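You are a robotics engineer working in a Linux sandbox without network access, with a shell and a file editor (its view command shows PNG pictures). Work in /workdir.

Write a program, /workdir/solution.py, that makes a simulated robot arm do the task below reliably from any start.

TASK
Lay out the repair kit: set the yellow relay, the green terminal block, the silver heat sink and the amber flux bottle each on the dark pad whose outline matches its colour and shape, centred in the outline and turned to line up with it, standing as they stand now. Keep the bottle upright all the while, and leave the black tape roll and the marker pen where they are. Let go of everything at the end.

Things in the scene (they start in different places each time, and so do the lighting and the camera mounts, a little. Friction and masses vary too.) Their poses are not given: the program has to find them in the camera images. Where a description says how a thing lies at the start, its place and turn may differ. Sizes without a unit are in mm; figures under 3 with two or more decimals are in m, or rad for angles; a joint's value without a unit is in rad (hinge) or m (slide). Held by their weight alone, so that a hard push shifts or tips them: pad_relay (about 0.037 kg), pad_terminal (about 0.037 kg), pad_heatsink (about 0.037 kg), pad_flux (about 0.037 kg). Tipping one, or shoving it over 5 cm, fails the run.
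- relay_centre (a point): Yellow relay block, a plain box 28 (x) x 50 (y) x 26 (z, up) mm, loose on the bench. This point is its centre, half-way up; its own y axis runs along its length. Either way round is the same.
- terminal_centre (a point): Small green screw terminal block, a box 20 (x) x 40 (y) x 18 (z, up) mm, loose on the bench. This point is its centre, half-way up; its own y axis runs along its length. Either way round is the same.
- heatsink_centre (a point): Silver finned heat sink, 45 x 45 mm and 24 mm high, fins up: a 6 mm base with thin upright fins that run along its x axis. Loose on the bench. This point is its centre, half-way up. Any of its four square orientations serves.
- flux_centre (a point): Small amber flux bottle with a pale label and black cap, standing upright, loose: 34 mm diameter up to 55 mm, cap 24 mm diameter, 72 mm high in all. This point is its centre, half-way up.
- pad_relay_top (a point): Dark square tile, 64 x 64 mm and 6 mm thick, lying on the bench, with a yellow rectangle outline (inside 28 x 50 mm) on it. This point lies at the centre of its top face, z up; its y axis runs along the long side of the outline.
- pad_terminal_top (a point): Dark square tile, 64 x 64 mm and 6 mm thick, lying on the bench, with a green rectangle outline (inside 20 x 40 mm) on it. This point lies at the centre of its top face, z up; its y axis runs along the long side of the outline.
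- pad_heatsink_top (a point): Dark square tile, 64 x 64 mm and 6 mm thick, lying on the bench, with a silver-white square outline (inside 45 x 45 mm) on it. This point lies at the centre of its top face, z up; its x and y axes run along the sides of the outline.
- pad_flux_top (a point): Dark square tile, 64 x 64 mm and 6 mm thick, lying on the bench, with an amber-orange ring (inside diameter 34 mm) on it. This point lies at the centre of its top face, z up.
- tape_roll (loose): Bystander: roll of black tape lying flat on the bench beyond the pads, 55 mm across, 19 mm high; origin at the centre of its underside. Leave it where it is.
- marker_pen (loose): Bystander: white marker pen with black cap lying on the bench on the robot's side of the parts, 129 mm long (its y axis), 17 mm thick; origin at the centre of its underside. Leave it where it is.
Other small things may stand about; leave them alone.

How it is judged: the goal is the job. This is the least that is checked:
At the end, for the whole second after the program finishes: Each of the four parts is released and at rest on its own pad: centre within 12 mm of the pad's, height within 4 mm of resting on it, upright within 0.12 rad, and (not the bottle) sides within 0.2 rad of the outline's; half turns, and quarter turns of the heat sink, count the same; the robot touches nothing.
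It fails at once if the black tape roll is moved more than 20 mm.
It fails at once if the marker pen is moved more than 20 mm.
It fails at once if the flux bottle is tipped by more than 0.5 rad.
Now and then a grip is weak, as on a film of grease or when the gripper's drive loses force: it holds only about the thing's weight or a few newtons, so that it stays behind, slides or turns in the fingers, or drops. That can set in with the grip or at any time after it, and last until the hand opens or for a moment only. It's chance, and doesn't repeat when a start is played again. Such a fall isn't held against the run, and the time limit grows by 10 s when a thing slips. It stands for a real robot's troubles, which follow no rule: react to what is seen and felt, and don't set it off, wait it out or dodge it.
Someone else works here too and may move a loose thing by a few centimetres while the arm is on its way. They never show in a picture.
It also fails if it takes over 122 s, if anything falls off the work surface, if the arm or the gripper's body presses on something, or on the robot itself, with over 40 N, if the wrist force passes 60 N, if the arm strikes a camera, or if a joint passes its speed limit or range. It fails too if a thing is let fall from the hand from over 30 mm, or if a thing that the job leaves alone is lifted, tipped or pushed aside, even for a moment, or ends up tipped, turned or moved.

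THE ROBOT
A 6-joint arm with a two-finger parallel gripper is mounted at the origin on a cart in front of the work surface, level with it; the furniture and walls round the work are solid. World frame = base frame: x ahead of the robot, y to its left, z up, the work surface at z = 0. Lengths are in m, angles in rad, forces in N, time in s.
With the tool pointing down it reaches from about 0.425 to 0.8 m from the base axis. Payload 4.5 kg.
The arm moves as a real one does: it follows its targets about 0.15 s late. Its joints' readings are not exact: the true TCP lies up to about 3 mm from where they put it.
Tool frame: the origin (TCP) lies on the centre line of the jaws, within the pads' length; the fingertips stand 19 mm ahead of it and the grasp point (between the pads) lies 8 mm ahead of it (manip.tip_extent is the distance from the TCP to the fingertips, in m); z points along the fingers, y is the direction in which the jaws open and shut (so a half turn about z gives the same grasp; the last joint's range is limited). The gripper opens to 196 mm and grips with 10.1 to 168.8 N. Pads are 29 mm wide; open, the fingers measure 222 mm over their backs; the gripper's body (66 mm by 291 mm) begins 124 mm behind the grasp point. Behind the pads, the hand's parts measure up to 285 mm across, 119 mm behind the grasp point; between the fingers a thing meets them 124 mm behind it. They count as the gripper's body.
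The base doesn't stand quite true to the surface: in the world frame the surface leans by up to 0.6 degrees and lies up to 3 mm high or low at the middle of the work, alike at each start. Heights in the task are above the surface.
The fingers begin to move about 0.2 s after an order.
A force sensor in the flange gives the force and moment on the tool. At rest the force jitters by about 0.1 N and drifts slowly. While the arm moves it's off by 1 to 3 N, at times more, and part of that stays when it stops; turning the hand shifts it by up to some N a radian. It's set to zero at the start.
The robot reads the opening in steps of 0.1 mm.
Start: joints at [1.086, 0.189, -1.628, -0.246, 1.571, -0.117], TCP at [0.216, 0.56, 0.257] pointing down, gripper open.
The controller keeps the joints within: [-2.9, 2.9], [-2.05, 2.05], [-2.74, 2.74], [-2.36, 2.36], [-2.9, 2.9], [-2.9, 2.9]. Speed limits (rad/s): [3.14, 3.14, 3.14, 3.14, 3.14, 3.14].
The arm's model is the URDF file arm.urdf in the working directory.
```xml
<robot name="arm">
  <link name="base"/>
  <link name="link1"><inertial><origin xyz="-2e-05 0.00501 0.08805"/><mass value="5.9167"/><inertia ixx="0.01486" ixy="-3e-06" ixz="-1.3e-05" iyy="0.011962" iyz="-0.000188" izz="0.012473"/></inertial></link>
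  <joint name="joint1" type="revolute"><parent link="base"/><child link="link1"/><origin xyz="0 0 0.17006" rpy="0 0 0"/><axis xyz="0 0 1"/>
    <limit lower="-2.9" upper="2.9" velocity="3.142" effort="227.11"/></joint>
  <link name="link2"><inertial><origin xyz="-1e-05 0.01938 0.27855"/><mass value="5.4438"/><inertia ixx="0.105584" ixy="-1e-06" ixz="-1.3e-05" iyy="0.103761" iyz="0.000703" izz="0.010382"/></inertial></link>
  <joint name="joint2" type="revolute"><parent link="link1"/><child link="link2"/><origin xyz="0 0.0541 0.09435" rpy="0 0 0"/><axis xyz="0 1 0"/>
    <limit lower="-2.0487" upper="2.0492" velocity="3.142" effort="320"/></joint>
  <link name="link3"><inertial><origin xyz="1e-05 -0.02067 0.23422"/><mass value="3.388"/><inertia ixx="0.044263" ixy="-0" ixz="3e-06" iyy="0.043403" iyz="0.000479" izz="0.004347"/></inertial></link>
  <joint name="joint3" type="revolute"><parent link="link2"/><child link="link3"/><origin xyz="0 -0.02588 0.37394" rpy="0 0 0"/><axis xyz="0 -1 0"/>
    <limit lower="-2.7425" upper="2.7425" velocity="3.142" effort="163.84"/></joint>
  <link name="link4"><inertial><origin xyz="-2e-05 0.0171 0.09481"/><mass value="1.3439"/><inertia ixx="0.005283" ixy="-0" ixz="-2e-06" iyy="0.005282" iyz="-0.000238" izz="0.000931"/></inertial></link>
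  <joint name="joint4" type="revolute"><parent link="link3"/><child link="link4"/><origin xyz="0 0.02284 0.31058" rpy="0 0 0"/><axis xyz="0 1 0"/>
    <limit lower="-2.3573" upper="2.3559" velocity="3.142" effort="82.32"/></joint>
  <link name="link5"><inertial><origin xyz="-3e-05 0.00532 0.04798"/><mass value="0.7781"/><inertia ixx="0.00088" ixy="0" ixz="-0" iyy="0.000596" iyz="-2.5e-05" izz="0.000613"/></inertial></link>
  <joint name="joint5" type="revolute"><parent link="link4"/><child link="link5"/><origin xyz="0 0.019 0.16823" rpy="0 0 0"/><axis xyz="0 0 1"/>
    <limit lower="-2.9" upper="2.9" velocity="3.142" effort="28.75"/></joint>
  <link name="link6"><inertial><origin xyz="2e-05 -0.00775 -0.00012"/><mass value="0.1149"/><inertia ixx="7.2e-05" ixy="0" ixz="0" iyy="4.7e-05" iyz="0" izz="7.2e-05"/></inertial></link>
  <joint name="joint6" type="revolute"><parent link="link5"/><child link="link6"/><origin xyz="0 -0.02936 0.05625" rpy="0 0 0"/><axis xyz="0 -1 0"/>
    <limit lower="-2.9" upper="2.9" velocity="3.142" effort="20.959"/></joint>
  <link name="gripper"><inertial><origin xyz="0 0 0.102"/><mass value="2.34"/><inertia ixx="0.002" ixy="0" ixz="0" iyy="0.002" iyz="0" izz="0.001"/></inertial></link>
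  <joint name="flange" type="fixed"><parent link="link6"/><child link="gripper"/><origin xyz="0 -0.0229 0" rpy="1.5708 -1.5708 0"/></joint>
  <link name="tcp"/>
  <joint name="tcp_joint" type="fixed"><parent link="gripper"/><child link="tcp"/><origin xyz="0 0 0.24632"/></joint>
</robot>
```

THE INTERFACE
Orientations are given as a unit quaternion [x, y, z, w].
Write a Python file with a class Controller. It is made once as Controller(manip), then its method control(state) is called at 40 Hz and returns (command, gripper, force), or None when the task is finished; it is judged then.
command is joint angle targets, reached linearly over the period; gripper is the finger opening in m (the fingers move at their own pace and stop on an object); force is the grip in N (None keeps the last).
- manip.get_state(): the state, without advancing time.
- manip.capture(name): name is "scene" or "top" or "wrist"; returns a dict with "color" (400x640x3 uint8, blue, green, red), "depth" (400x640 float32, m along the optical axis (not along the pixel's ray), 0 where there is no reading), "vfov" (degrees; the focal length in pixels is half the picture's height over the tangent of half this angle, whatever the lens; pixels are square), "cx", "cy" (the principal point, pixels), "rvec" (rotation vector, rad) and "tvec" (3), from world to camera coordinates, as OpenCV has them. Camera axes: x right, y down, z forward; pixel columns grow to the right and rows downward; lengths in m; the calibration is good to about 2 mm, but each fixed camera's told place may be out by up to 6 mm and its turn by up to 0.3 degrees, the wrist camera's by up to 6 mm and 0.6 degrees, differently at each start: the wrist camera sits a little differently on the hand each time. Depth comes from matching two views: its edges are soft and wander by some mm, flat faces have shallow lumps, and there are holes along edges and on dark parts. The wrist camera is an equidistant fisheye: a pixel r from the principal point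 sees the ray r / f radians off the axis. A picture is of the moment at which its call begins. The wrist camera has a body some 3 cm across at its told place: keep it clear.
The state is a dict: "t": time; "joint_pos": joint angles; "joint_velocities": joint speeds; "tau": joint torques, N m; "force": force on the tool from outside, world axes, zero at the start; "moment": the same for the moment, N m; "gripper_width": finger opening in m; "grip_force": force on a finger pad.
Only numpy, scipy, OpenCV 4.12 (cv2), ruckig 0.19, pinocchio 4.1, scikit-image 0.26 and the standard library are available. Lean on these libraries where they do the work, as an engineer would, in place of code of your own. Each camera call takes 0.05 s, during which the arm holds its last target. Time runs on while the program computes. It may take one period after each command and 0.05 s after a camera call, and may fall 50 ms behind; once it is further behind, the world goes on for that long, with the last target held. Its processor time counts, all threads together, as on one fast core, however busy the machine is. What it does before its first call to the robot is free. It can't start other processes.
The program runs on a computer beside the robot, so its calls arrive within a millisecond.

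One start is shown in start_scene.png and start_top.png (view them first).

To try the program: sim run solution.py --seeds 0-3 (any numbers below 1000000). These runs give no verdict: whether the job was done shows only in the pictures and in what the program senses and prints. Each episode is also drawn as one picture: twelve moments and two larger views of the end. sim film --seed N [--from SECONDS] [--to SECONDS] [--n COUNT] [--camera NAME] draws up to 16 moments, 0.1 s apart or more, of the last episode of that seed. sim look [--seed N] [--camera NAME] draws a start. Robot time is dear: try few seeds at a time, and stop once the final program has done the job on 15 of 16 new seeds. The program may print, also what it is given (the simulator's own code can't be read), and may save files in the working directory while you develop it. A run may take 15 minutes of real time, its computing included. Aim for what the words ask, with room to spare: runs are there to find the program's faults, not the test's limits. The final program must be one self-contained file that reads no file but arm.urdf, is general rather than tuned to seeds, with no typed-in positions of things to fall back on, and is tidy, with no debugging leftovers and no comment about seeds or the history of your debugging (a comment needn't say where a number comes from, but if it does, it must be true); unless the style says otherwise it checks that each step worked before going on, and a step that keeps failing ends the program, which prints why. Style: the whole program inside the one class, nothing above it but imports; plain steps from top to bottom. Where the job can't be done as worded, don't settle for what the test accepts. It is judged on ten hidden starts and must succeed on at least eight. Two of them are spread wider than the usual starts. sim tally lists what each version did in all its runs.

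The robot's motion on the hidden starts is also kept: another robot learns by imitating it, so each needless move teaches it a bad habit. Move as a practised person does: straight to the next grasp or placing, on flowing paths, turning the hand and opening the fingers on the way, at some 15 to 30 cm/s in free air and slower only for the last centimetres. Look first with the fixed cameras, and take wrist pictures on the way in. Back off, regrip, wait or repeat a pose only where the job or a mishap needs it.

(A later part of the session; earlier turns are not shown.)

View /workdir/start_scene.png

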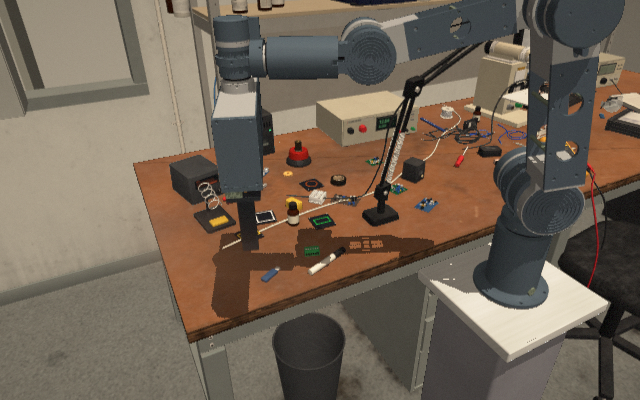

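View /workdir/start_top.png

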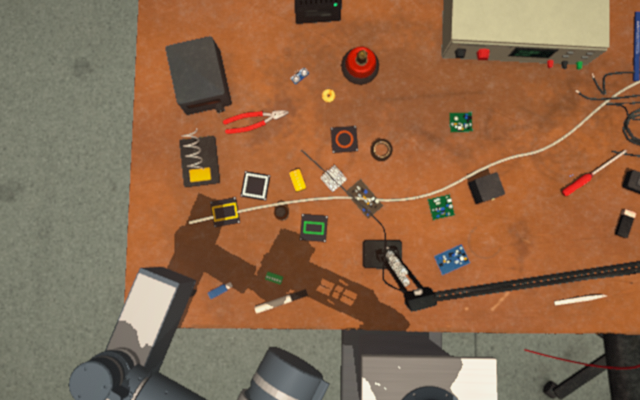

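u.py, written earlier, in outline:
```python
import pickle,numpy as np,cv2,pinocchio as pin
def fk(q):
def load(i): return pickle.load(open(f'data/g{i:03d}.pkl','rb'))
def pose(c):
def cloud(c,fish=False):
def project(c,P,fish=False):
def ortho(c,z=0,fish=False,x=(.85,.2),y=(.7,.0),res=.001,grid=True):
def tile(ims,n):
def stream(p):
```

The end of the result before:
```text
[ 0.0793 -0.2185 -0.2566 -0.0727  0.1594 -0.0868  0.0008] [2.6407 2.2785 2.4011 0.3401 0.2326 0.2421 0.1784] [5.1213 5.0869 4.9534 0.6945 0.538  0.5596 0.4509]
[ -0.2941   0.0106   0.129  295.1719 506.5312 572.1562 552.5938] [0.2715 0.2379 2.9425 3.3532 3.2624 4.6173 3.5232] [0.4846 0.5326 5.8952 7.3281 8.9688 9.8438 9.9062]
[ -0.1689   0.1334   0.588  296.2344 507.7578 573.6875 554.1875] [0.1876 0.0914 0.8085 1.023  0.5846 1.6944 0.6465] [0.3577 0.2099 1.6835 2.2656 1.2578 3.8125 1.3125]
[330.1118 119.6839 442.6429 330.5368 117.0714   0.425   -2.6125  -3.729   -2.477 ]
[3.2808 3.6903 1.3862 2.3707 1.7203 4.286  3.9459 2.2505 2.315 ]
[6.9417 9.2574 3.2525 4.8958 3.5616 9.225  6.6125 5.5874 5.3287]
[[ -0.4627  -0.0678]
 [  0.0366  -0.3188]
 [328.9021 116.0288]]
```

```bash
cd /workdir; cat > solution.py <<'E'
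import itertools
from types import SimpleNamespace

import cv2
import numpy as np
import pinocchio as pin
from ruckig import ControlInterface, InputParameter, OutputParameter, Result, Ruckig, Synchronization
from scipy.interpolate import BPoly
from scipy.optimize import least_squares
from scipy.spatial.transform import Rotation


class Controller:
    """Sets four parts on their pads, keeping the whole arm clear of what stands on the bench.

    A hand pose is (x, y, z, yaw, lean): the jaws always shut along a level line, and the hand
    leans about that line towards its camera. Leaning lets the arm reach round tall things.
    A part is put down with the lean it was picked up with, so it stays upright.
    """

    PERIOD = 0.025
    MAX_TRIES = 5

    # name: (size along x, y and z, turn after which it looks the same; 0 for a round thing)
    PARTS = {
        "relay": ((0.028, 0.050, 0.026), np.pi),
        "terminal": ((0.020, 0.040, 0.018), np.pi),
        "heat sink": ((0.045, 0.045, 0.024), np.pi / 2),
        "bottle": ((0.034, 0.034, 0.072), 0.0),
    }
    PAD_SIZE = (0.064, 0.064, 0.006)
    OUTLINE_WIDTH = 0.005
    BOTTLE_SHOULDER, CAP_RADIUS = 0.055, 0.012
    REACH = (0.36, 0.78)

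    # The arm's shape: (joint whose frame it is in, centre, half sizes, is a cylinder about y).
    ARM_SHAPES = (
        (2, (0, 0.025, 0.195), (0.032, 0.043, 0.135), False),
        (3, (0, 0.0435, 0), (0.050, 0.0765, 0.050), True),
        (3, (0, -0.0245, 0.160), (0.031, 0.031, 0.120), False),
        (3, (0, -0.0245, 0.311), (0.046, 0.078, 0.046), True),
        (4, (0, 0.019, 0.150), (0.034, 0.034, 0.110), False),
    )
    # The hand's fixed shape in the tool frame, as (centre, half sizes): wrist, body, camera.
    HAND_SHAPES = (
        ((0, 0, -0.310), (0.036, 0.036, 0.062)),
        ((0, 0, -0.181), (0.033, 0.146, 0.065)),
        ((0.075, -0.0165, -0.226), (0.015, 0.015, 0.015)),
    )
    FINGER_HALF_WIDTH, FINGER_THICKNESS = 0.0145, 0.013
    # Where the wrist camera sees the hand, in the tool frame.
    BODY_FACE_X, BODY_EDGE_Z, FINGER_FACE_X = 0.0313, -0.1256, 0.013

    GRIP_FORCE = 30.0
    JAW_ROOM = 0.024
    TIP_GAP = 0.004
    LEANS = np.radians([0, 10, 20, 30, 40, 45, 50, 55, 60, 64, 67, 70])
    LEAST_GAP, GOOD_GAP = 0.006, 0.018
    CRUISE_SPEED = 0.28
    JOINT_SPEEDS = np.array([0.9, 0.9, 1.3, 1.5, 1.5, 2.0])

    def __init__(self, manip):
        self.manip = manip
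        self.model = pin.buildModelFromUrdf("arm.urdf")
        self.data = self.model.createData()
        self.tcp_frame = self.model.getFrameId("tcp")
        self.parts = [self.new_thing(name, size, turn) for name, (size, turn) in self.PARTS.items()]
        for part in self.parts:
            part.pad = self.new_thing(part.name, self.PAD_SIZE, part.turn, outline=part.size[:2])
        self.corrections = {name: (np.eye(4), 1.0) for name in ("top", "wrist")}
        self.script = self.job()

    @staticmethod
    def new_thing(name, size, turn, outline=None):
        """A part, or with an outline its pad. `place` is x, y, height of the underside, and yaw."""
        return SimpleNamespace(name=name, size=np.array(size), turn=turn, outline=outline,
                               place=np.zeros(4), weight=0.0, tries=0)

    def job(self):
        yield

    # ------------------------------------------------------------------ cameras

    def take_picture(self, camera):
        shot = self.manip.capture(camera)
        correction, depth_scale = self.corrections[camera]
        told = np.eye(4)
        told[:3, :3] = Rotation.from_rotvec(np.ravel(shot["rvec"])).as_matrix()
        told[:3, 3] = np.ravel(shot["tvec"])
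        return SimpleNamespace(
            color=shot["color"], depth=shot["depth"] * np.float32(depth_scale),
            pose=np.linalg.inv(told) @ correction, fisheye=camera == "wrist",
            focal=len(shot["depth"]) / 2 / np.tan(np.radians(shot["vfov"]) / 2),
            centre=np.array([shot["cx"], shot["cy"]]))

    @staticmethod
    def rays(view, rows, cols):
        """Rays of unit depth through pixels, in the camera's frame."""
        xy = (np.stack([cols, rows], -1) - view.centre) / view.focal
        if view.fisheye:
            angle = np.linalg.norm(xy, axis=-1, keepdims=True) + 1e-9
            xy = xy * np.tan(angle) / angle
        return np.concatenate([xy, np.ones_like(xy[..., :1])], -1)

    def cloud(self, view, mask):
        """World points of the masked pixels."""
        rows, cols = np.nonzero(mask)
        points = self.rays(view, rows, cols) * view.depth[rows, cols, None]
        return points @ view.pose[:3, :3].T + view.pose[:3, 3]

    @staticmethod
    def rectify(view, middle, z, half, step):
        """Resamples a picture on a level square, rows along x: colour, and the point seen in each cell."""
        ticks = np.arange(-round(half / step), round(half / step) + 1, dtype=np.float32) * np.float32(step)
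        eye, turn = view.pose[:3, 3].astype(np.float32), view.pose[:3, :3].astype(np.float32)
        ray = np.empty((len(ticks), len(ticks), 3), np.float32)
        ray[..., 0], ray[..., 1] = ticks[:, None] + middle[0] - eye[0], ticks + middle[1] - eye[1]
        ray[..., 2] = z - eye[2]
        x, y, depth = cv2.split(cv2.transform(ray, turn.T))
        depth = np.maximum(depth, 1e-3)
        radius = np.hypot(x, y) + 1e-9
        zoom = np.float32(view.focal) * (np.arctan2(radius, depth) / radius if view.fisheye else 1 / depth)
        u, v = x * zoom + np.float32(view.centre[0]), y * zoom + np.float32(view.centre[1])
        seen = cv2.remap(view.depth, u, v, cv2.INTER_NEAREST)
        points = eye + ray * np.where(seen > 0, seen / depth, np.nan)[..., None]
        return cv2.remap(view.color, u, v, cv2.INTER_LINEAR), points

    def calibrate_wrist(self, view):
        """Finds the wrist camera's true mounting and depth scale from its view of the open hand."""
        told = np.linalg.inv(self.tool_frame(self.state["joint_pos"])) @ view.pose
        half_open = self.state["gripper_width"] / 2
        rows, cols = np.nonzero((cv2.erode(view.depth, np.ones((3, 3))) > 0.055) & (view.depth < 0.28))
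        keep = (view.depth[rows, cols] > 0.13) | (np.arange(len(rows)) % 40 == 0)
        points = self.rays(view, rows[keep], cols[keep]) * view.depth[rows[keep], cols[keep], None]

        smooth = cv2.GaussianBlur(view.color.astype(np.float32), (5, 3), 0)
        cols = np.arange(view.depth.shape[1])[:, None]
        rows = np.argmax((view.depth > 0) & (view.depth < 0.125), 0)[:, None] + np.arange(-7, 4)
        sharpest = np.abs(smooth[rows + 1, cols] - smooth[rows - 1, cols]).sum(2).argmax(1)
        edge_rays = self.rays(view, rows[cols[:, 0], sharpest], cols[:, 0])

        def mounting(error):
            frame = np.eye(4)
            frame[:3, :3] = Rotation.from_rotvec(error[3:6]).as_matrix() @ told[:3, :3]
            frame[:3, 3] = told[:3, 3] + error[:3]
            return frame

        def on_hand(error):
            frame = mounting(error)
            along = edge_rays @ frame[:3, :3].T
            edge = frame[:3, 3] + along * (self.BODY_FACE_X - frame[0, 3]) / along[:, :1]
            x, y, z = ((1 + error[6]) * points @ frame[:3, :3].T + frame[:3, 3]).T
            return x, np.abs(y) - half_open, z, edge[:, 1], edge[:, 2] - self.BODY_EDGE_Z

        def misfit(error, body, jaw, side, rim):
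            x, gap, _, _, edge_z = on_hand(error)
            return np.r_[x[body] - self.BODY_FACE_X, gap[jaw], x[side] - self.FINGER_FACE_X, edge_z[rim]]

        error = np.zeros(7)
        for slack in (0.009, 0.002):
            x, gap, z, edge_y, edge_z = on_hand(error)
            body = (z < -0.14) & (gap < 0.025)
            jaw = (np.abs(z + 0.02) < 0.025) & (x < self.FINGER_FACE_X - 0.002 - slack) & (np.abs(gap) < slack)
            side = (np.abs(z + 0.037) < 0.037) & (gap > 2 * slack) & (np.abs(x - self.FINGER_FACE_X) < slack)
            rim = (np.abs(edge_y) < 0.06) & (np.abs(edge_z) < 0.02)
            error = least_squares(misfit, error, args=(body, jaw, side, rim), loss="soft_l1",
                                  f_scale=0.0005, x_scale=[1, 1, 1, 5, 5, 5, 5], ftol=1e-4).x
        if np.abs(error[:3]).max() > 0.012 or np.abs(error[3:]).max() > 0.025:
            raise RuntimeError("the wrist camera does not see the hand where it should be")
        self.correct("wrist", view, np.linalg.inv(told) @ mounting(error), 1 + error[6])

    def calibrate_top(self, top, wrist):
        """Makes the top camera agree with the wrist camera about where the bench and its things are."""
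        middle, step, reach = top.pose[:2, 3] + (0.1, 0.1), 0.002, 10
        color, points = self.rectify(wrist, middle, 0.0, 0.3, step)
        flat = np.abs(points[..., 2]) < 0.016
        bench_z = np.median(points[flat, 2])
        _, top_points = self.rectify(top, middle, 0.0, 0.3, step)
        too_high = np.nanmedian(top_points[..., 2]) - bench_z
        flat = cv2.morphologyEx(flat.astype(np.uint8), cv2.MORPH_CLOSE, np.ones((3, 3)))
        flat = cv2.erode(flat, np.ones((5, 5)))

        def detail(view):
            image = np.log(self.rectify(view, middle, bench_z + 0.001, 0.3, step)[0] + np.float32(20))
            return cv2.GaussianBlur(image, (0, 0), 1) - cv2.GaussianBlur(image, (0, 0), 3)

        pattern = (detail(wrist) * flat[..., None])[reach:-reach, reach:-reach]
        fit = cv2.matchTemplate(detail(top), pattern, cv2.TM_CCORR)
        shift = (reach - self.peak(fit)) * step
        correction = np.eye(4)
        correction[:3, 3] = np.r_[shift, 0] @ top.pose[:3, :3]
        self.correct("top", top, correction, 1 + too_high / top.pose[2, 3])
        self.bench_z = bench_z

    def correct(self, camera, view, correction, depth_scale):
        self.corrections[camera] = correction, depth_scale
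        view.pose, view.depth = view.pose @ correction, view.depth * np.float32(depth_scale)

    @staticmethod
    def peak(scores):
        """Row and column of the highest score, to a fraction of a cell."""
        row, col = np.unravel_index(scores.argmax(), scores.shape)
        around = np.pad(scores, 1, "edge")[row:row + 3, col:col + 3]
        return np.array([row, col]) + [0.5 * (c - a) / (2 * b - a - c + 1e-9) for a, b, c in (around[:, 1], around[1])]

    # ------------------------------------------------------------------ finding things

    @staticmethod
    def ramp(value, low, high):
        return np.clip((value - low) / (high - low), 0, 1)

    def colour_classes(self, color):
        """How much each pixel is of each colour, from 0 to 1. Shadows change little but `light`."""
        hue, saturation, value = cv2.split(cv2.cvtColor(color.astype(np.float32), cv2.COLOR_BGR2HSV))
        ramp = self.ramp
        return SimpleNamespace(
            brown=ramp(saturation, 0.22, 0.42) * ramp(hue, 42, 32),
            yellow=ramp(saturation, 0.18, 0.36) * ramp(hue, 32, 42) * ramp(hue, 85, 70),
            green=ramp(saturation, 0.12, 0.28) * ramp(hue, 60, 90) * ramp(hue, 185, 170),
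            grey=ramp(saturation, 0.42, 0.22), light=np.log(value + 10))

    def evidence(self, view, thing, middle, half, step):
        """A level map of where the picture shows the thing (+1), something else (-1) or can't tell (0)."""
        floor, top = thing.place[2], thing.size[2]
        color, points = self.rectify(view, middle, floor + self.map_height(view, thing), half, step)
        height = points[..., 2] - floor
        c = self.colour_classes(color)
        if thing.outline is not None:
            bright = self.ramp(c.light - cv2.blur(c.light, (round(0.018 / step),) * 2), 0, 0.2) * c.grey
            found = 2 * {"relay": c.yellow, "terminal": c.green, "heat sink": bright, "bottle": c.brown}[thing.name] - 1
        elif view.fisheye:
            found = np.nan_to_num(2 * self.ramp(height, 0.35 * top, 0.65 * top) - 1)
        elif thing.name == "bottle":
            dark = self.ramp(cv2.blur(c.light, (round(0.1 / step),) * 2) - c.light, 0.3, 0.7)
            found = dark + np.nan_to_num(self.ramp(height, 0.2 * top, 0.5 * top), nan=0.5) - 1
        else:
            found = {"relay": c.yellow, "terminal": c.green, "heat sink": c.grey}[thing.name] - c.brown
        hidden = (height > top + 0.02) | ~color.any(2)
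        if view.fisheye:
            tool = self.tool_frame(view.joints)
            local = (points - tool[:3, 3]) @ tool[:3, :3]
            outside = np.abs(local[..., 1]) - view.opening / 2
            hidden |= (np.abs(local[..., 0]) < 0.02) & (np.abs(outside - 0.007) < 0.009) & (local[..., 2] < 0.022)
        hidden = cv2.dilate(hidden.astype(np.uint8), np.ones((2 * round(0.003 / step) + 1,) * 2))
        return (found * (1 - hidden)).astype(np.float32), 1 - hidden, c

    @staticmethod
    def map_height(view, thing):
        """The level at which a thing is looked for: a pad's top, or the middle of what shows of a part."""
        return thing.size[2] * (1.0 if thing.outline is not None else 0.75 if view.fisheye else 0.5)

    @staticmethod
    def footprint(half_x, half_y, yaw, is_round=False):
        """Corners of a turned rectangle, or points on a circle."""
        if is_round:
            angles = np.linspace(0, 2 * np.pi, 24, endpoint=False)
            return half_x * np.c_[np.cos(angles), np.sin(angles)]
        corners = np.array([(1, 1), (-1, 1), (-1, -1), (1, -1)]) * (half_x, half_y)
        return corners @ np.array([[np.cos(yaw), np.sin(yaw)], [-np.sin(yaw), np.cos(yaw)]])

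    def template(self, view, thing, middle, yaw, step):
        """What the evidence map should show around the thing: positive on it, negative beside it."""
        is_round, top = thing.turn == 0, thing.size[2]
        if thing.outline is not None:
            half = np.array(thing.outline) / 2
            shapes = [self.footprint(*(half + 2 * self.OUTLINE_WIDTH if is_round else thing.size[:2] / 2), yaw, is_round),
                      self.footprint(*(half + self.OUTLINE_WIDTH), yaw, is_round), self.footprint(*half, yaw, is_round)]
        else:
            half, eye = thing.size[:2] / 2, view.pose[:3, 3] - (*middle, thing.place[2])
            rings = [(top / 2 if view.fisheye else 0.0, half), (top, half)]
            if is_round:
                rings[1:] = (self.BOTTLE_SHOULDER, half), (top, np.full(2, self.CAP_RADIUS))
            level = self.map_height(view, thing)
            shapes = [np.vstack([eye[:2] + (self.footprint(*(size + grow), yaw, is_round) - eye[:2])
                                 * (eye[2] - level) / (eye[2] - z) for z, size in rings]) for grow in (0.007, 0.0)]
        radius = int(min(np.abs(shapes[0]).max(), 0.06) / step) + 2
        masks = []
        for shape in shapes:
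            fine = np.zeros((3 * (2 * radius + 1),) * 2, np.uint8)
            corners = np.rint((shape[:, ::-1] / step + radius) * 48 + 16).astype(np.int32)
            cv2.fillConvexPoly(fine, cv2.convexHull(corners), 255, shift=4)
            masks.append(cv2.resize(fine, None, fx=1 / 3, fy=1 / 3, interpolation=cv2.INTER_AREA).astype(np.float32))
        on = masks[1] - sum(masks[2:])
        beside = masks[0] - on
        return on / on.sum() / 2 - beside / beside.sum() / 2

    def match(self, view, thing, middle, reach, step, yaws, allowed=None):
        """The best place for the thing within `reach` of `middle`: x, y, yaw, score and share in view."""
        found, visible, classes = self.evidence(view, thing, middle, reach + 0.064, step)
        cells, centre = round(reach / step), len(found) // 2
        results = []
        for yaw in yaws:
            template = self.template(view, thing, middle, yaw, step)
            span = slice(centre - cells - len(template) // 2, centre + cells + len(template) // 2 + 1)
            scores = cv2.matchTemplate(found[span, span], template, cv2.TM_CCORR)
            if allowed is not None:
                ticks = np.arange(-cells, cells + 1) * step
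                scores[~allowed(middle[0] + ticks[:, None], middle[1] + ticks)] = -1
            results.append((scores.max(), scores, template, span))
        best = np.array([[result[0] for result in results]])
        score, scores, template, span = results[best.argmax()]
        cell = self.peak(scores)
        row, col = np.rint(cell).astype(int).clip(0, 2 * cells)
        under = np.s_[row:row + len(template), col:col + len(template)]
        share = max((visible[span, span][under] * np.abs(template)).sum() / np.abs(template).sum(), 1e-3)
        inside = np.maximum(template, 0) * visible[span, span][under] + 1e-12
        colours = {name: np.average(layer[span, span][under], weights=inside) for name, layer in vars(classes).items()}
        return SimpleNamespace(xy=middle + (cell - cells) * step, score=score / share, share=share, colours=colours,
                               yaw=np.interp(self.peak(best)[1], np.arange(len(yaws)), yaws))

    def locate(self, view, thing, middle, reach, allowed=None):
        """Searches coarsely over all turns, then finely around the best match."""
        yaws = np.arange(0, thing.turn - 0.01, np.pi / 12) if thing.turn else np.zeros(1)
        rough = self.match(view, thing, middle, reach, 0.0025, yaws, allowed)
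        yaws = rough.yaw + np.linspace(-0.18, 0.18, 7) if thing.turn else yaws
        return self.match(view, thing, rough.xy, 0.005, 0.001, yaws)

    # ------------------------------------------------------------------ kinematics

    def tool_frame(self, joints):
        pin.framesForwardKinematics(self.model, self.data, np.asarray(joints))
        return self.data.oMf[self.tcp_frame].homogeneous
E
cat > off.py <<'E'
from u import *
import time,solution
cv2.setNumThreads(1)
class M:
    tip_extent=.019
    def __init__(s,d): s.d=d
    def capture(s,n): return s.d[n]
    def get_state(s): return s.d['state']
def start(i):
    d=load(i);c=solution.Controller(M(d));c.state=d['state']
    w=c.take_picture('wrist');t=c.take_picture('top');c.calibrate_wrist(w);c.calibrate_top(t,w);return c,t,w
E
cat > t1.py <<'E'
from off import *
S=[];ims=[]
for i in range(32):
    t0=time.process_time();c,t,w=start(i);t1=time.process_time()
    row=[];im=ortho(dict(load(i)['top']),.006,x=(.78,.2),y=(.63,.03),res=.00175)
    for th in c.parts+[p.pad for p in c.parts]:
        ok=lambda x,y:(np.hypot(x,y)>.36)&(np.hypot(x,y)<.78)
        mid=np.array([.5,.3]);r=c.locate(t,th,mid,.33,ok)
        r2=c.locate(t,th,mid,.33,lambda x,y:ok(x,y)&(np.hypot(x-r.xy[0],y-r.xy[1])>.04))
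        row+=[r.score,r2.score*r2.share]
        f=c.footprint(*th.size[:2]/2,r.yaw,th.turn==0)+r.xy
        cv2.polylines(im,[np.int32(np.c_[.63-f[:,1],.78-f[:,0]]/.00175)],1,(255,0,255))
    S.append(row);ims.append(im)
S=np.array(S);print('best min',S[:,::2].min(0),'\nsecond max',S[:,1::2].max(0),'\nmin gap',(S[:,::2]-S[:,1::2]).min(0),t1-t0,time.process_time()-t1)
cv2.imwrite('m.png',tile(ims[:18],6))
E
export OMP_NUM_THREADS=1 OPENBLAS_NUM_THREADS=1; python3 t1.py
```

View /workdir/m.png

```text
best min [0.8253 0.8177 0.7776 0.6782 0.7104 0.7495 0.7409 0.6072] 
second max [0.4955 0.5033 0.6086 0.3681 0.2529 0.4761 0.3586 0.3099] 
min gap [0.3828 0.3494 0.2539 0.3272 0.4796 0.3036 0.4194 0.3124] 0.05327405999999968 0.4075453670000009
```

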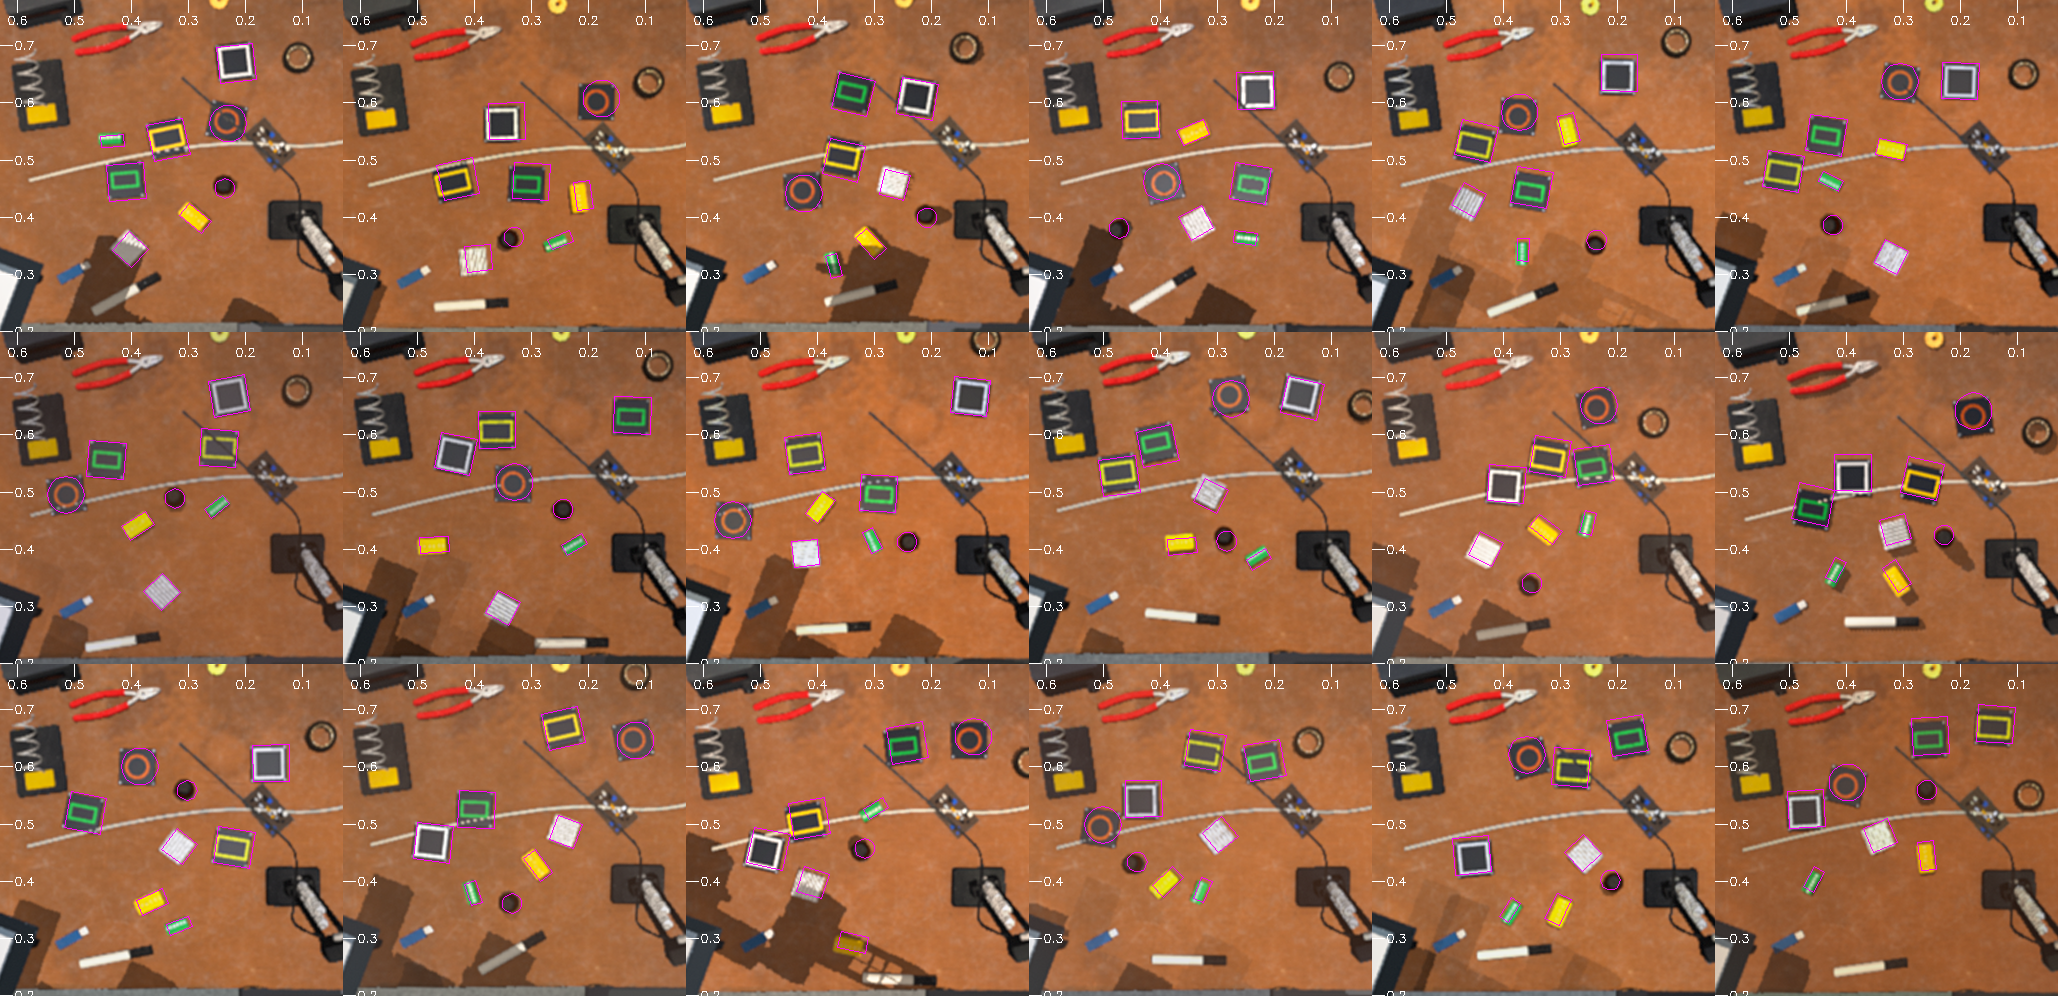

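```bash
cd /workdir; export OMP_NUM_THREADS=1 OPENBLAS_NUM_THREADS=1; cat > t2.py <<'E'
from off import *
c,t,w=start(0);print(c.bench_z)
things=c.parts+[p.pad for p in c.parts]
for th in things:
    r=c.locate(t,th,np.array([.5,.3]),.33,lambda x,y:(np.hypot(x,y)>.36)&(np.hypot(x,y)<.78));th.place=np.r_[r.xy,c.bench_z,r.yaw]
D=stream('data/dev2.pkl')[4:];ims=[]
for th in things:
  print(th.name,th.outline is not None,th.place)
  for tag,s,cam,l in D:
    c.manip.d=cam;v=c.take_picture('wrist');v.joints=s['joint_pos'];v.opening=s['gripper_width']
    t0=time.process_time()
    col,P=c.rectify(v,th.place[:2],0,.09,.003);k=(c.colour_classes(col).brown>.9)&(abs(P[...,2])<.01)
    if k.sum()<100: continue
    th.place[2]=np.median(P[k,2])
    r=c.locate(v,th,th.place[:2],.05);dt=time.process_time()-t0
    e=v.pose[:3,3]-th.place[:3]
    if r.share>.5 and r.score>.4:print('   %7s'%tag,'d %.2f el %2.0f'%(np.linalg.norm(e),np.degrees(np.arcsin(e[2]/np.linalg.norm(e)))),'z %.1f'%(th.place[2]*1e3),((r.xy-th.place[:2])*1e3).round(1),'%5.1f sc %.2f sh %.2f'%(np.degrees(r.yaw-th.place[3]),r.score,r.share),np.array(list(r.colours.values()))[:4].round(1),'%.0fms'%(dt*1e3))
    if tag in('t8','t2','over','bottle','term'): ims.append(cv2.cvtColor(((c.evidence(v,th,th.place[:2],.07,.0007)[0]+1)*127).astype('u1'),cv2.COLOR_GRAY2BGR))
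cv2.imwrite('m.png',tile(ims,10))
E
python3 t2.py
```

View /workdir/m.png

```text
-0.0007366836
relay False [ 0.3975  0.288  -0.0007  2.4432]
       t15 d 0.41 el 44 z 0.7 [1.  5.2]   3.3 sc 0.84 sh 1.00 [0. 1. 0. 0.] 12ms
        t8 d 0.32 el 44 z 0.9 [2.4 5. ]   0.5 sc 0.89 sh 1.00 [0. 1. 0. 0.] 12ms
        t5 d 0.29 el 40 z 1.0 [2.5 5.5]   1.1 sc 0.88 sh 1.00 [0. 1. 0. 0.] 13ms
        t2 d 0.26 el 35 z 1.0 [2.6 5.3]   0.1 sc 0.88 sh 1.00 [0. 1. 0. 0.] 14ms
      held d 0.26 el 35 z 1.0 [ 52.5 -51.5]  14.4 sc 0.70 sh 0.76 [0.2 0.  0.  0.8] 15ms
      lift d 0.29 el 43 z 1.0 [ 51.2 -52.4]  11.3 sc 0.73 sh 0.74 [0.3 0.  0.  0.7] 13ms
      over d 0.33 el 38 z 0.4 [ 51.9 -51.9]  22.8 sc 0.70 sh 0.83 [0.3 0.  0.  0.7] 13ms
    placed d 0.37 el 39 z 0.2 [ 53.5 -52.2]  22.7 sc 0.73 sh 0.80 [0.3 0.  0.  0.7] 13ms
      heat d 0.40 el 40 z 0.6 [ 55.1 -47.9] -122.4 sc 0.71 sh 0.75 [0.2 0.  0.  0.8] 12ms
    bottle d 0.29 el 42 z 0.7 [ 54.7 -53.2]  35.3 sc 0.70 sh 0.81 [0.3 0.  0.  0.7] 13ms
terminal False [ 0.5329  0.4334 -0.0007  0.0451]
       t15 d 0.33 el 60 z 0.8 [2.  3.5]   1.0 sc 0.88 sh 1.00 [0.  0.  0.8 0.2] 9ms
      over d 0.24 el 59 z 0.6 [2.2 4. ]   1.3 sc 0.91 sh 1.00 [0.  0.  0.9 0.2] 9ms
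      down d 0.20 el 53 z 0.6 [2.1 3.9]  -0.8 sc 0.91 sh 1.00 [0.  0.  0.9 0.2] 9ms
    placed d 0.27 el 58 z 0.5 [2.3 4.2]  -0.6 sc 0.90 sh 1.00 [0.  0.  0.8 0.2] 9ms
      heat d 0.32 el 53 z 0.5 [0.7 2.5]   2.5 sc 0.88 sh 1.00 [0.  0.  0.8 0.2] 9ms
    bottle d 0.25 el 52 z 1.0 [2.8 3.2]  -1.9 sc 0.88 sh 0.91 [0.  0.  0.8 0.2] 9ms
      term d 0.33 el 68 z 0.5 [2. 4.]  -0.4 sc 0.88 sh 1.00 [0.  0.  0.9 0.2] 8ms
heat sink False [ 0.3428  0.4015 -0.0007  0.8171]
       t15 d 0.35 el 54 z 0.9 [2.2 5.6]  -1.1 sc 0.89 sh 1.00 [0. 0. 0. 1.] 10ms
        t8 d 0.30 el 48 z 1.0 [3.2 5.5]  -2.4 sc 0.87 sh 1.00 [0. 0. 0. 1.] 11ms
        t5 d 0.26 el 44 z 1.1 [3.6 5.2]  -1.0 sc 0.88 sh 1.00 [0. 0. 0. 1.] 11ms
        t2 d 0.24 el 39 z 1.1 [3.9 4.9]  -1.8 sc 0.89 sh 1.00 [0. 0. 0. 1.] 12ms
      held d 0.24 el 39 z 1.1 [4.  4.9]  -1.2 sc 0.88 sh 1.00 [0. 0. 0. 1.] 12ms
      lift d 0.27 el 47 z 1.2 [3.8 5.2]  -0.0 sc 0.88 sh 1.00 [0. 0. 0. 1.] 10ms
      over d 0.28 el 46 z 0.9 [3.1 6.4]  -0.5 sc 0.91 sh 1.00 [0. 0. 0. 1.] 10ms
      down d 0.25 el 39 z 0.7 [2.5 6.2]  -0.1 sc 0.91 sh 1.00 [0. 0. 0. 1.] 11ms
    placed d 0.31 el 48 z 0.7 [2.6 6.8]  -0.5 sc 0.90 sh 1.00 [0. 0. 0. 1.] 11ms
      heat d 0.33 el 51 z 1.0 [1.2 5. ]   0.3 sc 0.89 sh 1.00 [0. 0. 0. 1.] 11ms
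    bottle d 0.23 el 58 z 0.9 [2.6 5.9]  -0.7 sc 0.90 sh 0.72 [0. 0. 0. 1.] 10ms
      term d 0.37 el 55 z 1.1 [2.4 6.1]   0.7 sc 0.89 sh 1.00 [0. 0. 0. 1.] 10ms
bottle False [ 0.4503  0.2365 -0.0007  0.    ]
       t15 d 0.44 el 40 z 0.6 [0.2 7.7]   0.0 sc 0.67 sh 0.84 [0.5 0.  0.  0.5] 5ms
        t8 d 0.34 el 41 z 0.8 [3.6 7.6]   0.0 sc 0.70 sh 0.83 [0.5 0.  0.  0.5] 5ms
        t5 d 0.31 el 37 z 0.9 [ 5.2 15.8]   0.0 sc 0.67 sh 0.55 [0.5 0.  0.  0.5] 5ms
      lift d 0.31 el 40 z 0.9 [3.2 5.9]   0.0 sc 0.74 sh 1.00 [0.5 0.  0.  0.5] 5ms
      over d 0.37 el 34 z 0.2 [ 3.7 21.1]   0.0 sc 0.59 sh 0.69 [0.6 0.  0.  0.4] 5ms
    placed d 0.40 el 35 z 0.2 [ 3.3 16.5]   0.0 sc 0.69 sh 0.92 [0.5 0.  0.  0.5] 5ms
    bottle d 0.34 el 35 z 0.6 [2.6 7.6]   0.0 sc 0.72 sh 1.00 [0.5 0.  0.  0.5] 5ms
relay True [ 0.5349  0.3352 -0.0007  0.2044]
       t15 d 0.38 el 48 z 0.6 [1.3 2.6]  -0.5 sc 0.87 sh 1.00 [0. 1. 0. 0.] 10ms
        t8 d 0.27 el 56 z 1.0 [2.2 2.6]  -0.3 sc 0.86 sh 1.00 [0.  0.9 0.  0.1] 10ms
        t5 d 0.23 el 53 z 1.0 [2.3 2.4]  -0.3 sc 0.86 sh 1.00 [0.  0.9 0.  0.1] 10ms
        t2 d 0.20 el 49 z 0.9 [2.3 2.2]  -0.3 sc 0.85 sh 1.00 [0.  0.9 0.  0.1] 10ms
      held d 0.20 el 49 z 1.0 [2.3 2.2]  -0.2 sc 0.85 sh 1.00 [0.  0.9 0.  0.1] 10ms
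      lift d 0.24 el 56 z 1.0 [2.4 2.4]  -0.3 sc 0.86 sh 1.00 [0.  0.9 0.  0.1] 10ms
      over d 0.29 el 44 z 0.4 [1.8 3.4]  -0.2 sc 0.85 sh 0.99 [0.  0.9 0.  0.1] 10ms
    placed d 0.33 el 44 z 0.2 [1.8 3.3]   0.5 sc 0.72 sh 0.65 [0.  1.  0.  0.1] 10ms
      heat d 0.38 el 42 z 0.3 [1.1 2.1]   0.5 sc 0.69 sh 0.65 [0. 1. 0. 0.] 10ms
    bottle d 0.29 el 42 z 0.8 [2.8 2.9]  -0.1 sc 0.58 sh 0.66 [0. 1. 0. 0.] 10ms
      term d 0.38 el 55 z 0.3 [1.2 2.9]  -0.5 sc 0.77 sh 0.60 [0. 1. 0. 0.] 10ms
terminal True [ 0.4615  0.4086 -0.0007  0.0747]
       t15 d 0.33 el 59 z 0.8 [1.9 3. ]  -0.2 sc 0.91 sh 1.00 [0. 0. 1. 0.] 10ms
        t8 d 0.24 el 66 z 1.0 [2.7 3.1]  -0.3 sc 0.89 sh 0.98 [0.  0.  0.9 0.1] 10ms
        t5 d 0.20 el 65 z 1.0 [2.8 2.9]  -0.3 sc 0.88 sh 0.96 [0.  0.  0.9 0.1] 9ms
        t2 d 0.17 el 62 z 1.0 [2.8 2.8]  -0.2 sc 0.87 sh 0.98 [0.  0.  0.9 0.1] 8ms
      held d 0.17 el 62 z 1.0 [2.8 2.8]  -0.2 sc 0.87 sh 0.98 [0.  0.  0.9 0.1] 9ms
      lift d 0.22 el 68 z 1.1 [3. 3.]  -0.4 sc 0.88 sh 0.86 [0.  0.  0.9 0.1] 9ms
      over d 0.24 el 57 z 0.7 [2.3 3.7]  -0.1 sc 0.90 sh 1.00 [0.  0.  1.  0.1] 9ms
      down d 0.21 el 50 z 0.6 [2.2 3.4]  -0.3 sc 0.89 sh 1.00 [0.  0.  0.9 0.1] 10ms
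    placed d 0.28 el 56 z 0.6 [2.1 3.7]  -0.2 sc 0.91 sh 1.00 [0.  0.  1.  0.1] 10ms
      heat d 0.32 el 53 z 0.6 [1.2 2.4]  -0.1 sc 0.91 sh 1.00 [0. 0. 1. 0.] 10ms
    bottle d 0.23 el 59 z 0.9 [2.9 3.8]  -0.2 sc 0.90 sh 0.74 [0.  0.  0.9 0.1] 9ms
      term d 0.34 el 64 z 0.9 [1.6 3.5]  -0.2 sc 0.91 sh 1.00 [0. 0. 1. 0.] 9ms
heat sink True [ 0.6689  0.2163 -0.0007  0.1137]
       t15 d 0.51 el 34 z 0.4 [0.4 2.2]  -0.4 sc 0.81 sh 1.00 [0. 0. 0. 1.] 8ms
        t8 d 0.38 el 36 z 0.8 [1.5 1.7]  -0.4 sc 0.82 sh 1.00 [0. 0. 0. 1.] 8ms
        t5 d 0.35 el 32 z 1.0 [1.5 1.7]  -0.5 sc 0.81 sh 1.00 [0. 0. 0. 1.] 8ms
        t2 d 0.33 el 27 z 0.9 [2.2 1.7]  -0.2 sc 0.78 sh 0.63 [0. 0. 0. 1.] 8ms
      held d 0.33 el 27 z 0.8 [2.2 1.6]  -0.2 sc 0.78 sh 0.63 [0. 0. 0. 1.] 8ms
      lift d 0.36 el 34 z 0.8 [1.8 1.5]  -0.6 sc 0.82 sh 1.00 [0. 0. 0. 1.] 8ms
      over d 0.43 el 29 z -0.2 [0.8 2.6]  -0.7 sc 0.79 sh 0.65 [0. 0. 0. 1.] 8ms
      heat d 0.52 el 30 z 0.0 [-0.6  1.8]  -0.3 sc 0.81 sh 1.00 [0. 0. 0. 1.] 8ms
    bottle d 0.44 el 26 z 0.5 [1.2 2.8]   0.1 sc 0.80 sh 1.00 [0. 0. 0. 1.] 8ms
bottle True [ 0.5638  0.2307 -0.0007  0.    ]
       t15 d 0.46 el 38 z 0.5 [0.7 2.4]   0.0 sc 0.73 sh 1.00 [0.9 0.  0.  0.1] 3ms
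        t8 d 0.34 el 41 z 0.8 [1.8 2. ]   0.0 sc 0.77 sh 1.00 [0.8 0.  0.  0.2] 3ms
        t5 d 0.31 el 37 z 0.9 [2.  1.9]   0.0 sc 0.74 sh 1.00 [0.8 0.  0.  0.2] 4ms
        t2 d 0.29 el 32 z 0.9 [2.  1.8]   0.0 sc 0.71 sh 1.00 [0.8 0.  0.  0.2] 4ms
      held d 0.29 el 32 z 0.9 [2.  1.7]   0.0 sc 0.71 sh 1.00 [0.8 0.  0.  0.2] 3ms
      lift d 0.31 el 40 z 0.9 [2.  1.9]   0.0 sc 0.75 sh 1.00 [0.8 0.  0.  0.2] 3ms
    placed d 0.42 el 34 z 0.1 [1.1 3.1]   0.0 sc 0.69 sh 1.00 [0.8 0.  0.  0.2] 3ms
      heat d 0.47 el 33 z 0.4 [0.1 1.7]   0.0 sc 0.69 sh 1.00 [0.8 0.  0.  0.2] 4ms
    bottle d 0.38 el 31 z 0.6 [2.2 2.3]   0.0 sc 0.65 sh 1.00 [0.7 0.  0.  0.3] 3ms
```

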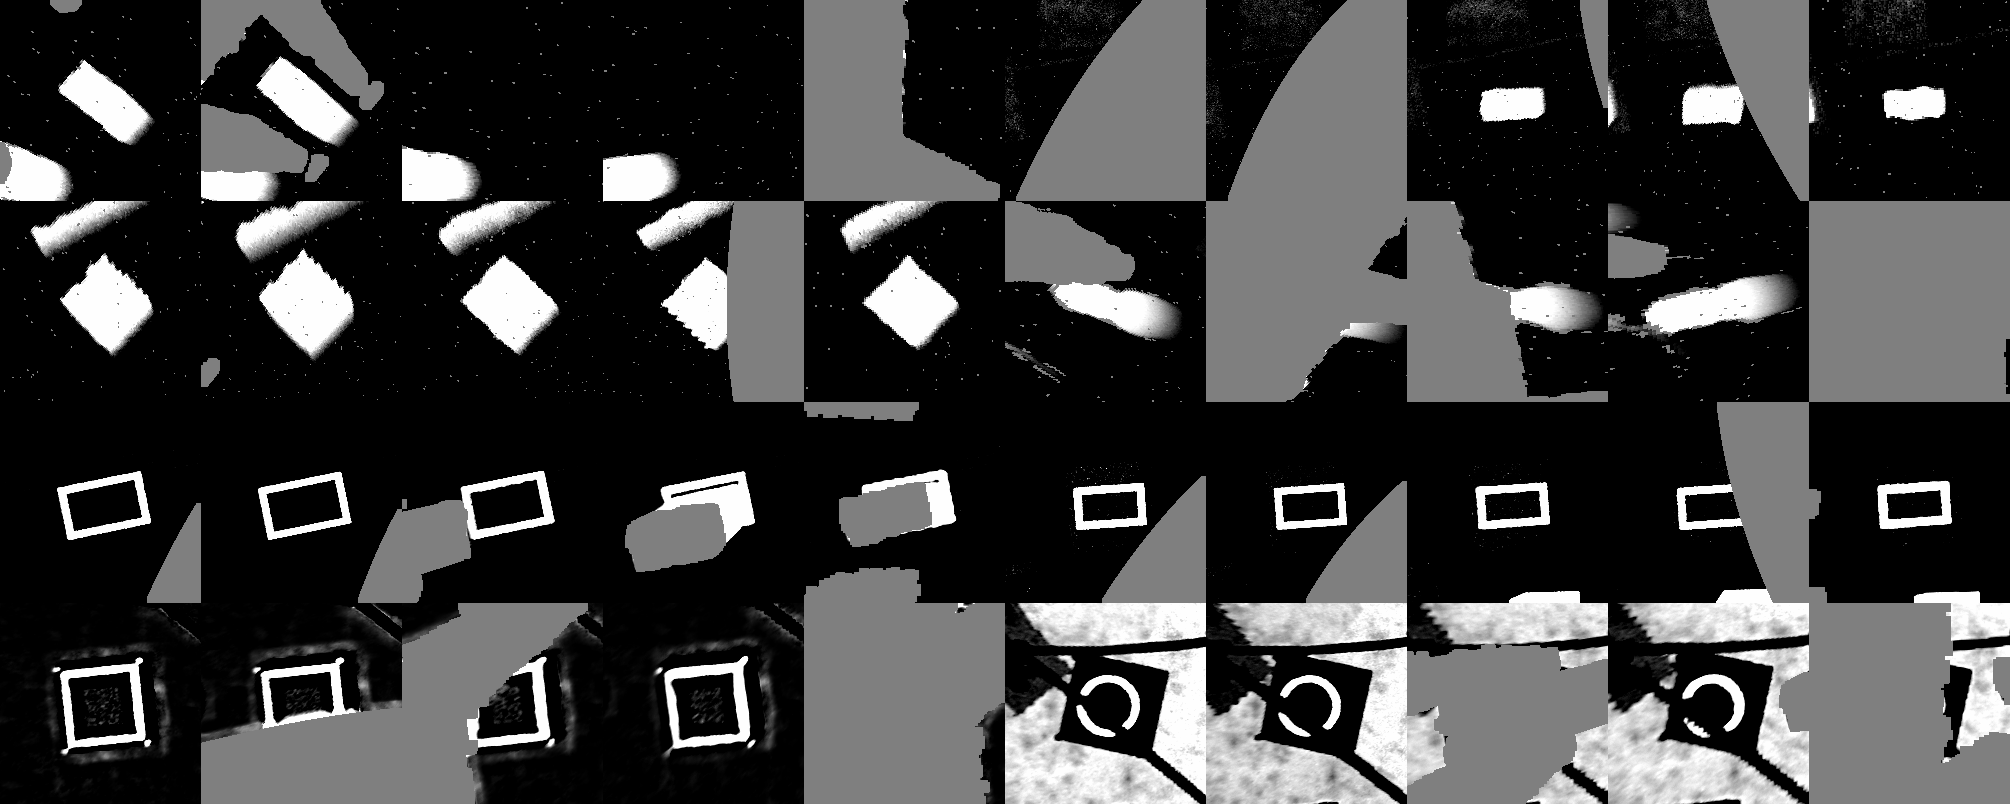

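```bash
cd /workdir; export OMP_NUM_THREADS=1 OPENBLAS_NUM_THREADS=1; python3 - <<'E'
s=open('solution.py').read()
a=s.index("    def evidence(");b=s.index("    @staticmethod\n    def map_height")
s=s[:a]+'''    def evidence(self, view, thing, middle, half, step):
        """A level map of where the picture shows the thing (+1), something else (-1) or can't tell (0)."""
        floor, top = thing.place[2], thing.size[2]
        color, points = self.rectify(view, middle, floor + self.map_height(view, thing), half, step)
        height = points[..., 2] - floor
        c = self.colour_classes(color)
        own = {"relay": c.yellow, "terminal": c.green, "heat sink": c.grey, "bottle": c.brown}[thing.name]
        if thing.outline is not None:
            if thing.name == "heat sink":
                own = own * self.ramp(c.light - cv2.blur(c.light, self.window(0.009, step)), 0, 0.2)
            found = 2 * own - 1
        elif view.fisheye:
            raised = self.ramp(height, 0.4 * top, 0.6 * top)
            if thing.name != "bottle":
                raised *= cv2.dilate(own, np.ones(self.window(0.004, step)))
            found = np.nan_to_num(2 * raised - 1)
        elif thing.name == "bottle":
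            dark = self.ramp(cv2.blur(c.light, self.window(0.05, step)) - c.light, 0.3, 0.7)
            found = dark + np.nan_to_num(self.ramp(height, 0.2 * top, 0.5 * top), nan=0.5) - 1
        else:
            found = own - c.brown
        hidden = (height > top + (0.008 if view.fisheye else 0.025)) | ~color.any(2)
        if view.fisheye:
            tool = self.tool_frame(view.joints)
            x, y, z = np.moveaxis((points - tool[:3, 3]) @ tool[:3, :3], 2, 0)
            hidden |= (np.abs(x) < 0.02) & (np.abs(np.abs(y) - view.opening / 2 - 0.008) < 0.007) & (z < 0.02)
        visible = 1 - cv2.dilate(hidden.astype(np.uint8), np.ones(self.window(0.003, step)))
        return (found * visible).astype(np.float32), visible, points

    @staticmethod
    def window(radius, step):
        return (2 * round(radius / step) + 1,) * 2

'''+s[b:]
s=s.replace("min(np.abs(shapes[0]).max(), 0.06)","min(np.abs(shapes[0]).max(), 0.08)")
s=s.replace('''        found, visible, classes = self.evidence(view, thing, middle, reach + 0.064, step)
        cells, centre = round(reach / step), len(found) // 2
        results = []
        for yaw in yaws:
            template = self.template(view, thing, middle, yaw, step)
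''','''        templates = [self.template(view, thing, middle, yaw, step) for yaw in yaws]
        cells = round(reach / step)
        centre = cells + max(map(len, templates)) // 2
        found, visible, points = self.evidence(view, thing, middle, centre * step, step)
        results = []
        for template in templates:
''')
a=s.index("        inside = np.maximum(template");b=s.index("    def locate(")
s=s[:a]+'''        return SimpleNamespace(xy=middle + (cell - cells) * step, score=score / share, share=share, points=points,
                               yaw=np.interp(self.peak(best)[1], np.arange(len(yaws)), yaws))

'''+s[b:]
a=s.index("    # ------------------------------------------------------------------ kinematics")
s=s[:a]+'''    def fit_sides(self, view, part, match):
        """Sharpens a part's position with the depth of those sides that face the wrist camera."""
        height = (match.points[..., 2] - part.place[2]) / part.size[2]
        points, xy = match.points[(height > 0.25) & (height < 0.65)], match.xy
        towards = view.pose[:3, 3] - points
        towards = towards[:, :2] / np.linalg.norm(towards, axis=1, keepdims=True)
        axes = Rotation.from_euler("z", match.yaw).as_matrix()[:2, :2]
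        for _ in range(4):
            local = (points[:, :2] - xy) @ axes
            if part.turn:
                beyond = np.abs(local) - part.size[:2] / 2
                gap, normal = beyond.max(1), np.sign(local) * np.eye(2)[beyond.argmax(1)]
            else:
                gap = np.linalg.norm(local, axis=1) - part.size[0] / 2
                normal = local / np.linalg.norm(local, axis=1, keepdims=True)
            normal = normal @ axes.T
            use = ((normal * towards).sum(1) > 0.5) & (np.abs(gap) < 0.15 * part.size[2] + 0.001)
            xy = xy + np.linalg.solve(normal[use].T @ normal[use] + 60 * np.eye(2), normal[use].T @ gap[use])
        return xy

    # ------------------------------------------------------------------ kinematics

    def tool_frame(self, joints):
        pin.framesForwardKinematics(self.model, self.data, np.asarray(joints))
        return self.data.oMf[self.tcp_frame].homogeneous
'''
open('solution.py','w').write(s)
s=open('t2.py').read()
s=s.replace("dt=time.process_time()-t0","dt=time.process_time()-t0;r.colours=(c.fit_sides(v,th,r)-th.place[:2])*1e3").replace("np.array(list(r.colours.values()))[:4].round(1)","r.colours.round(1)").replace("for th in things:\n  print","for th in things[:4]:\n  print")
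open('t2.py','w').write(s)
E
python3 t2.py
```

```text
-0.0007366836
relay False [ 0.3975  0.288  -0.0007  2.4432]
       t15 d 0.41 el 44 z 0.7 [1.  4.9]   4.0 sc 0.85 sh 1.00 [0.4 4.1] 12ms
        t8 d 0.32 el 44 z 0.9 [2.2 4.9]   0.7 sc 0.90 sh 1.00 [1.6 4.1] 11ms
        t5 d 0.29 el 40 z 1.0 [2.4 5.4]   1.2 sc 0.88 sh 1.00 [1.4 4.1] 12ms
        t2 d 0.26 el 35 z 1.0 [2.2 4.8]  -0.4 sc 0.89 sh 1.00 [1.4 3.9] 14ms
      held d 0.26 el 35 z 1.0 [6.9 2.1]   5.1 sc 0.92 sh 0.51 [6.1 1. ] 13ms
terminal False [ 0.5329  0.4334 -0.0007  0.0451]
       t15 d 0.33 el 60 z 0.8 [2.1 3.3]   0.9 sc 0.88 sh 1.00 [2.1 3.3] 8ms
      over d 0.24 el 59 z 0.6 [2.3 3.9]   1.2 sc 0.91 sh 1.00 [2.3 3.9] 8ms
      down d 0.20 el 53 z 0.6 [2.2 3.9]  -1.3 sc 0.92 sh 1.00 [2.2 3.9] 8ms
    placed d 0.27 el 58 z 0.5 [2.3 4.2]  -0.6 sc 0.91 sh 1.00 [2.3 4.2] 8ms
      heat d 0.32 el 53 z 0.5 [0.8 2.5]   2.3 sc 0.88 sh 1.00 [0.8 2.5] 8ms
    bottle d 0.25 el 52 z 1.0 [2.9 3.2]  -1.7 sc 0.89 sh 0.91 [3.  3.2] 7ms
      term d 0.33 el 68 z 0.5 [2.  3.8]  -0.9 sc 0.89 sh 1.00 [2.  3.8] 7ms
heat sink False [ 0.3428  0.4015 -0.0007  0.8171]
       t15 d 0.35 el 54 z 0.9 [1.6 4.9]  -1.1 sc 0.89 sh 1.00 [0.8 4.1] 10ms
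        t8 d 0.30 el 48 z 1.0 [3.  5.5]  -2.1 sc 0.87 sh 1.00 [1.8 4.3] 10ms
        t5 d 0.26 el 44 z 1.1 [3.3 5.1]  -1.2 sc 0.88 sh 1.00 [2.1 3.9] 10ms
        t2 d 0.24 el 39 z 1.1 [3.7 4.9]  -2.1 sc 0.90 sh 1.00 [2.5 3.7] 11ms
      held d 0.24 el 39 z 1.1 [3.8 4.8]  -1.2 sc 0.89 sh 1.00 [2.5 3.5] 11ms
      lift d 0.27 el 47 z 1.2 [3.8 4.9]  -0.7 sc 0.88 sh 1.00 [2.5 3.5] 11ms
      over d 0.28 el 46 z 0.9 [3.  6.2]  -0.4 sc 0.91 sh 1.00 [1.7 4.9] 11ms
      down d 0.25 el 39 z 0.7 [2.2 5.7]  -0.5 sc 0.92 sh 1.00 [1.4 5. ] 10ms
    placed d 0.31 el 48 z 0.7 [2.5 6.8]  -0.7 sc 0.91 sh 1.00 [1.1 5.3] 10ms
      heat d 0.33 el 51 z 1.0 [1.1 4.9]   0.3 sc 0.90 sh 1.00 [0.1 3.8] 10ms
    bottle d 0.23 el 58 z 0.9 [2.6 5.9]  -0.6 sc 0.91 sh 0.72 [2.6 5.9] 11ms
      term d 0.37 el 55 z 1.1 [2.4 6. ]   0.8 sc 0.89 sh 1.00 [0.8 4.3] 10ms
bottle False [ 0.4502  0.2367 -0.0007  0.    ]
       t15 d 0.44 el 40 z 0.5 [0.2 7.5]   0.0 sc 0.70 sh 0.83 [1.1 4.4] 4ms
        t8 d 0.34 el 41 z 0.9 [4.  7.5]   0.0 sc 0.73 sh 0.82 [2.3 4.3] 4ms
        t5 d 0.31 el 37 z 0.9 [ 4.3 12.1]   0.0 sc 0.74 sh 0.51 [2.2 4.2] 5ms
      lift d 0.31 el 40 z 0.9 [3.5 6.4]   0.0 sc 0.77 sh 1.00 [2.2 4.1] 4ms
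      over d 0.37 el 34 z 0.3 [ 3.  17.1]   0.0 sc 0.63 sh 0.65 [2.3 4.7] 5ms
    placed d 0.40 el 35 z 0.2 [ 3.3 14.3]   0.0 sc 0.74 sh 0.87 [1.9 5. ] 5ms
    bottle d 0.34 el 35 z 0.6 [2.4 7.7]   0.0 sc 0.75 sh 1.00 [2.5 4.3] 4ms
```

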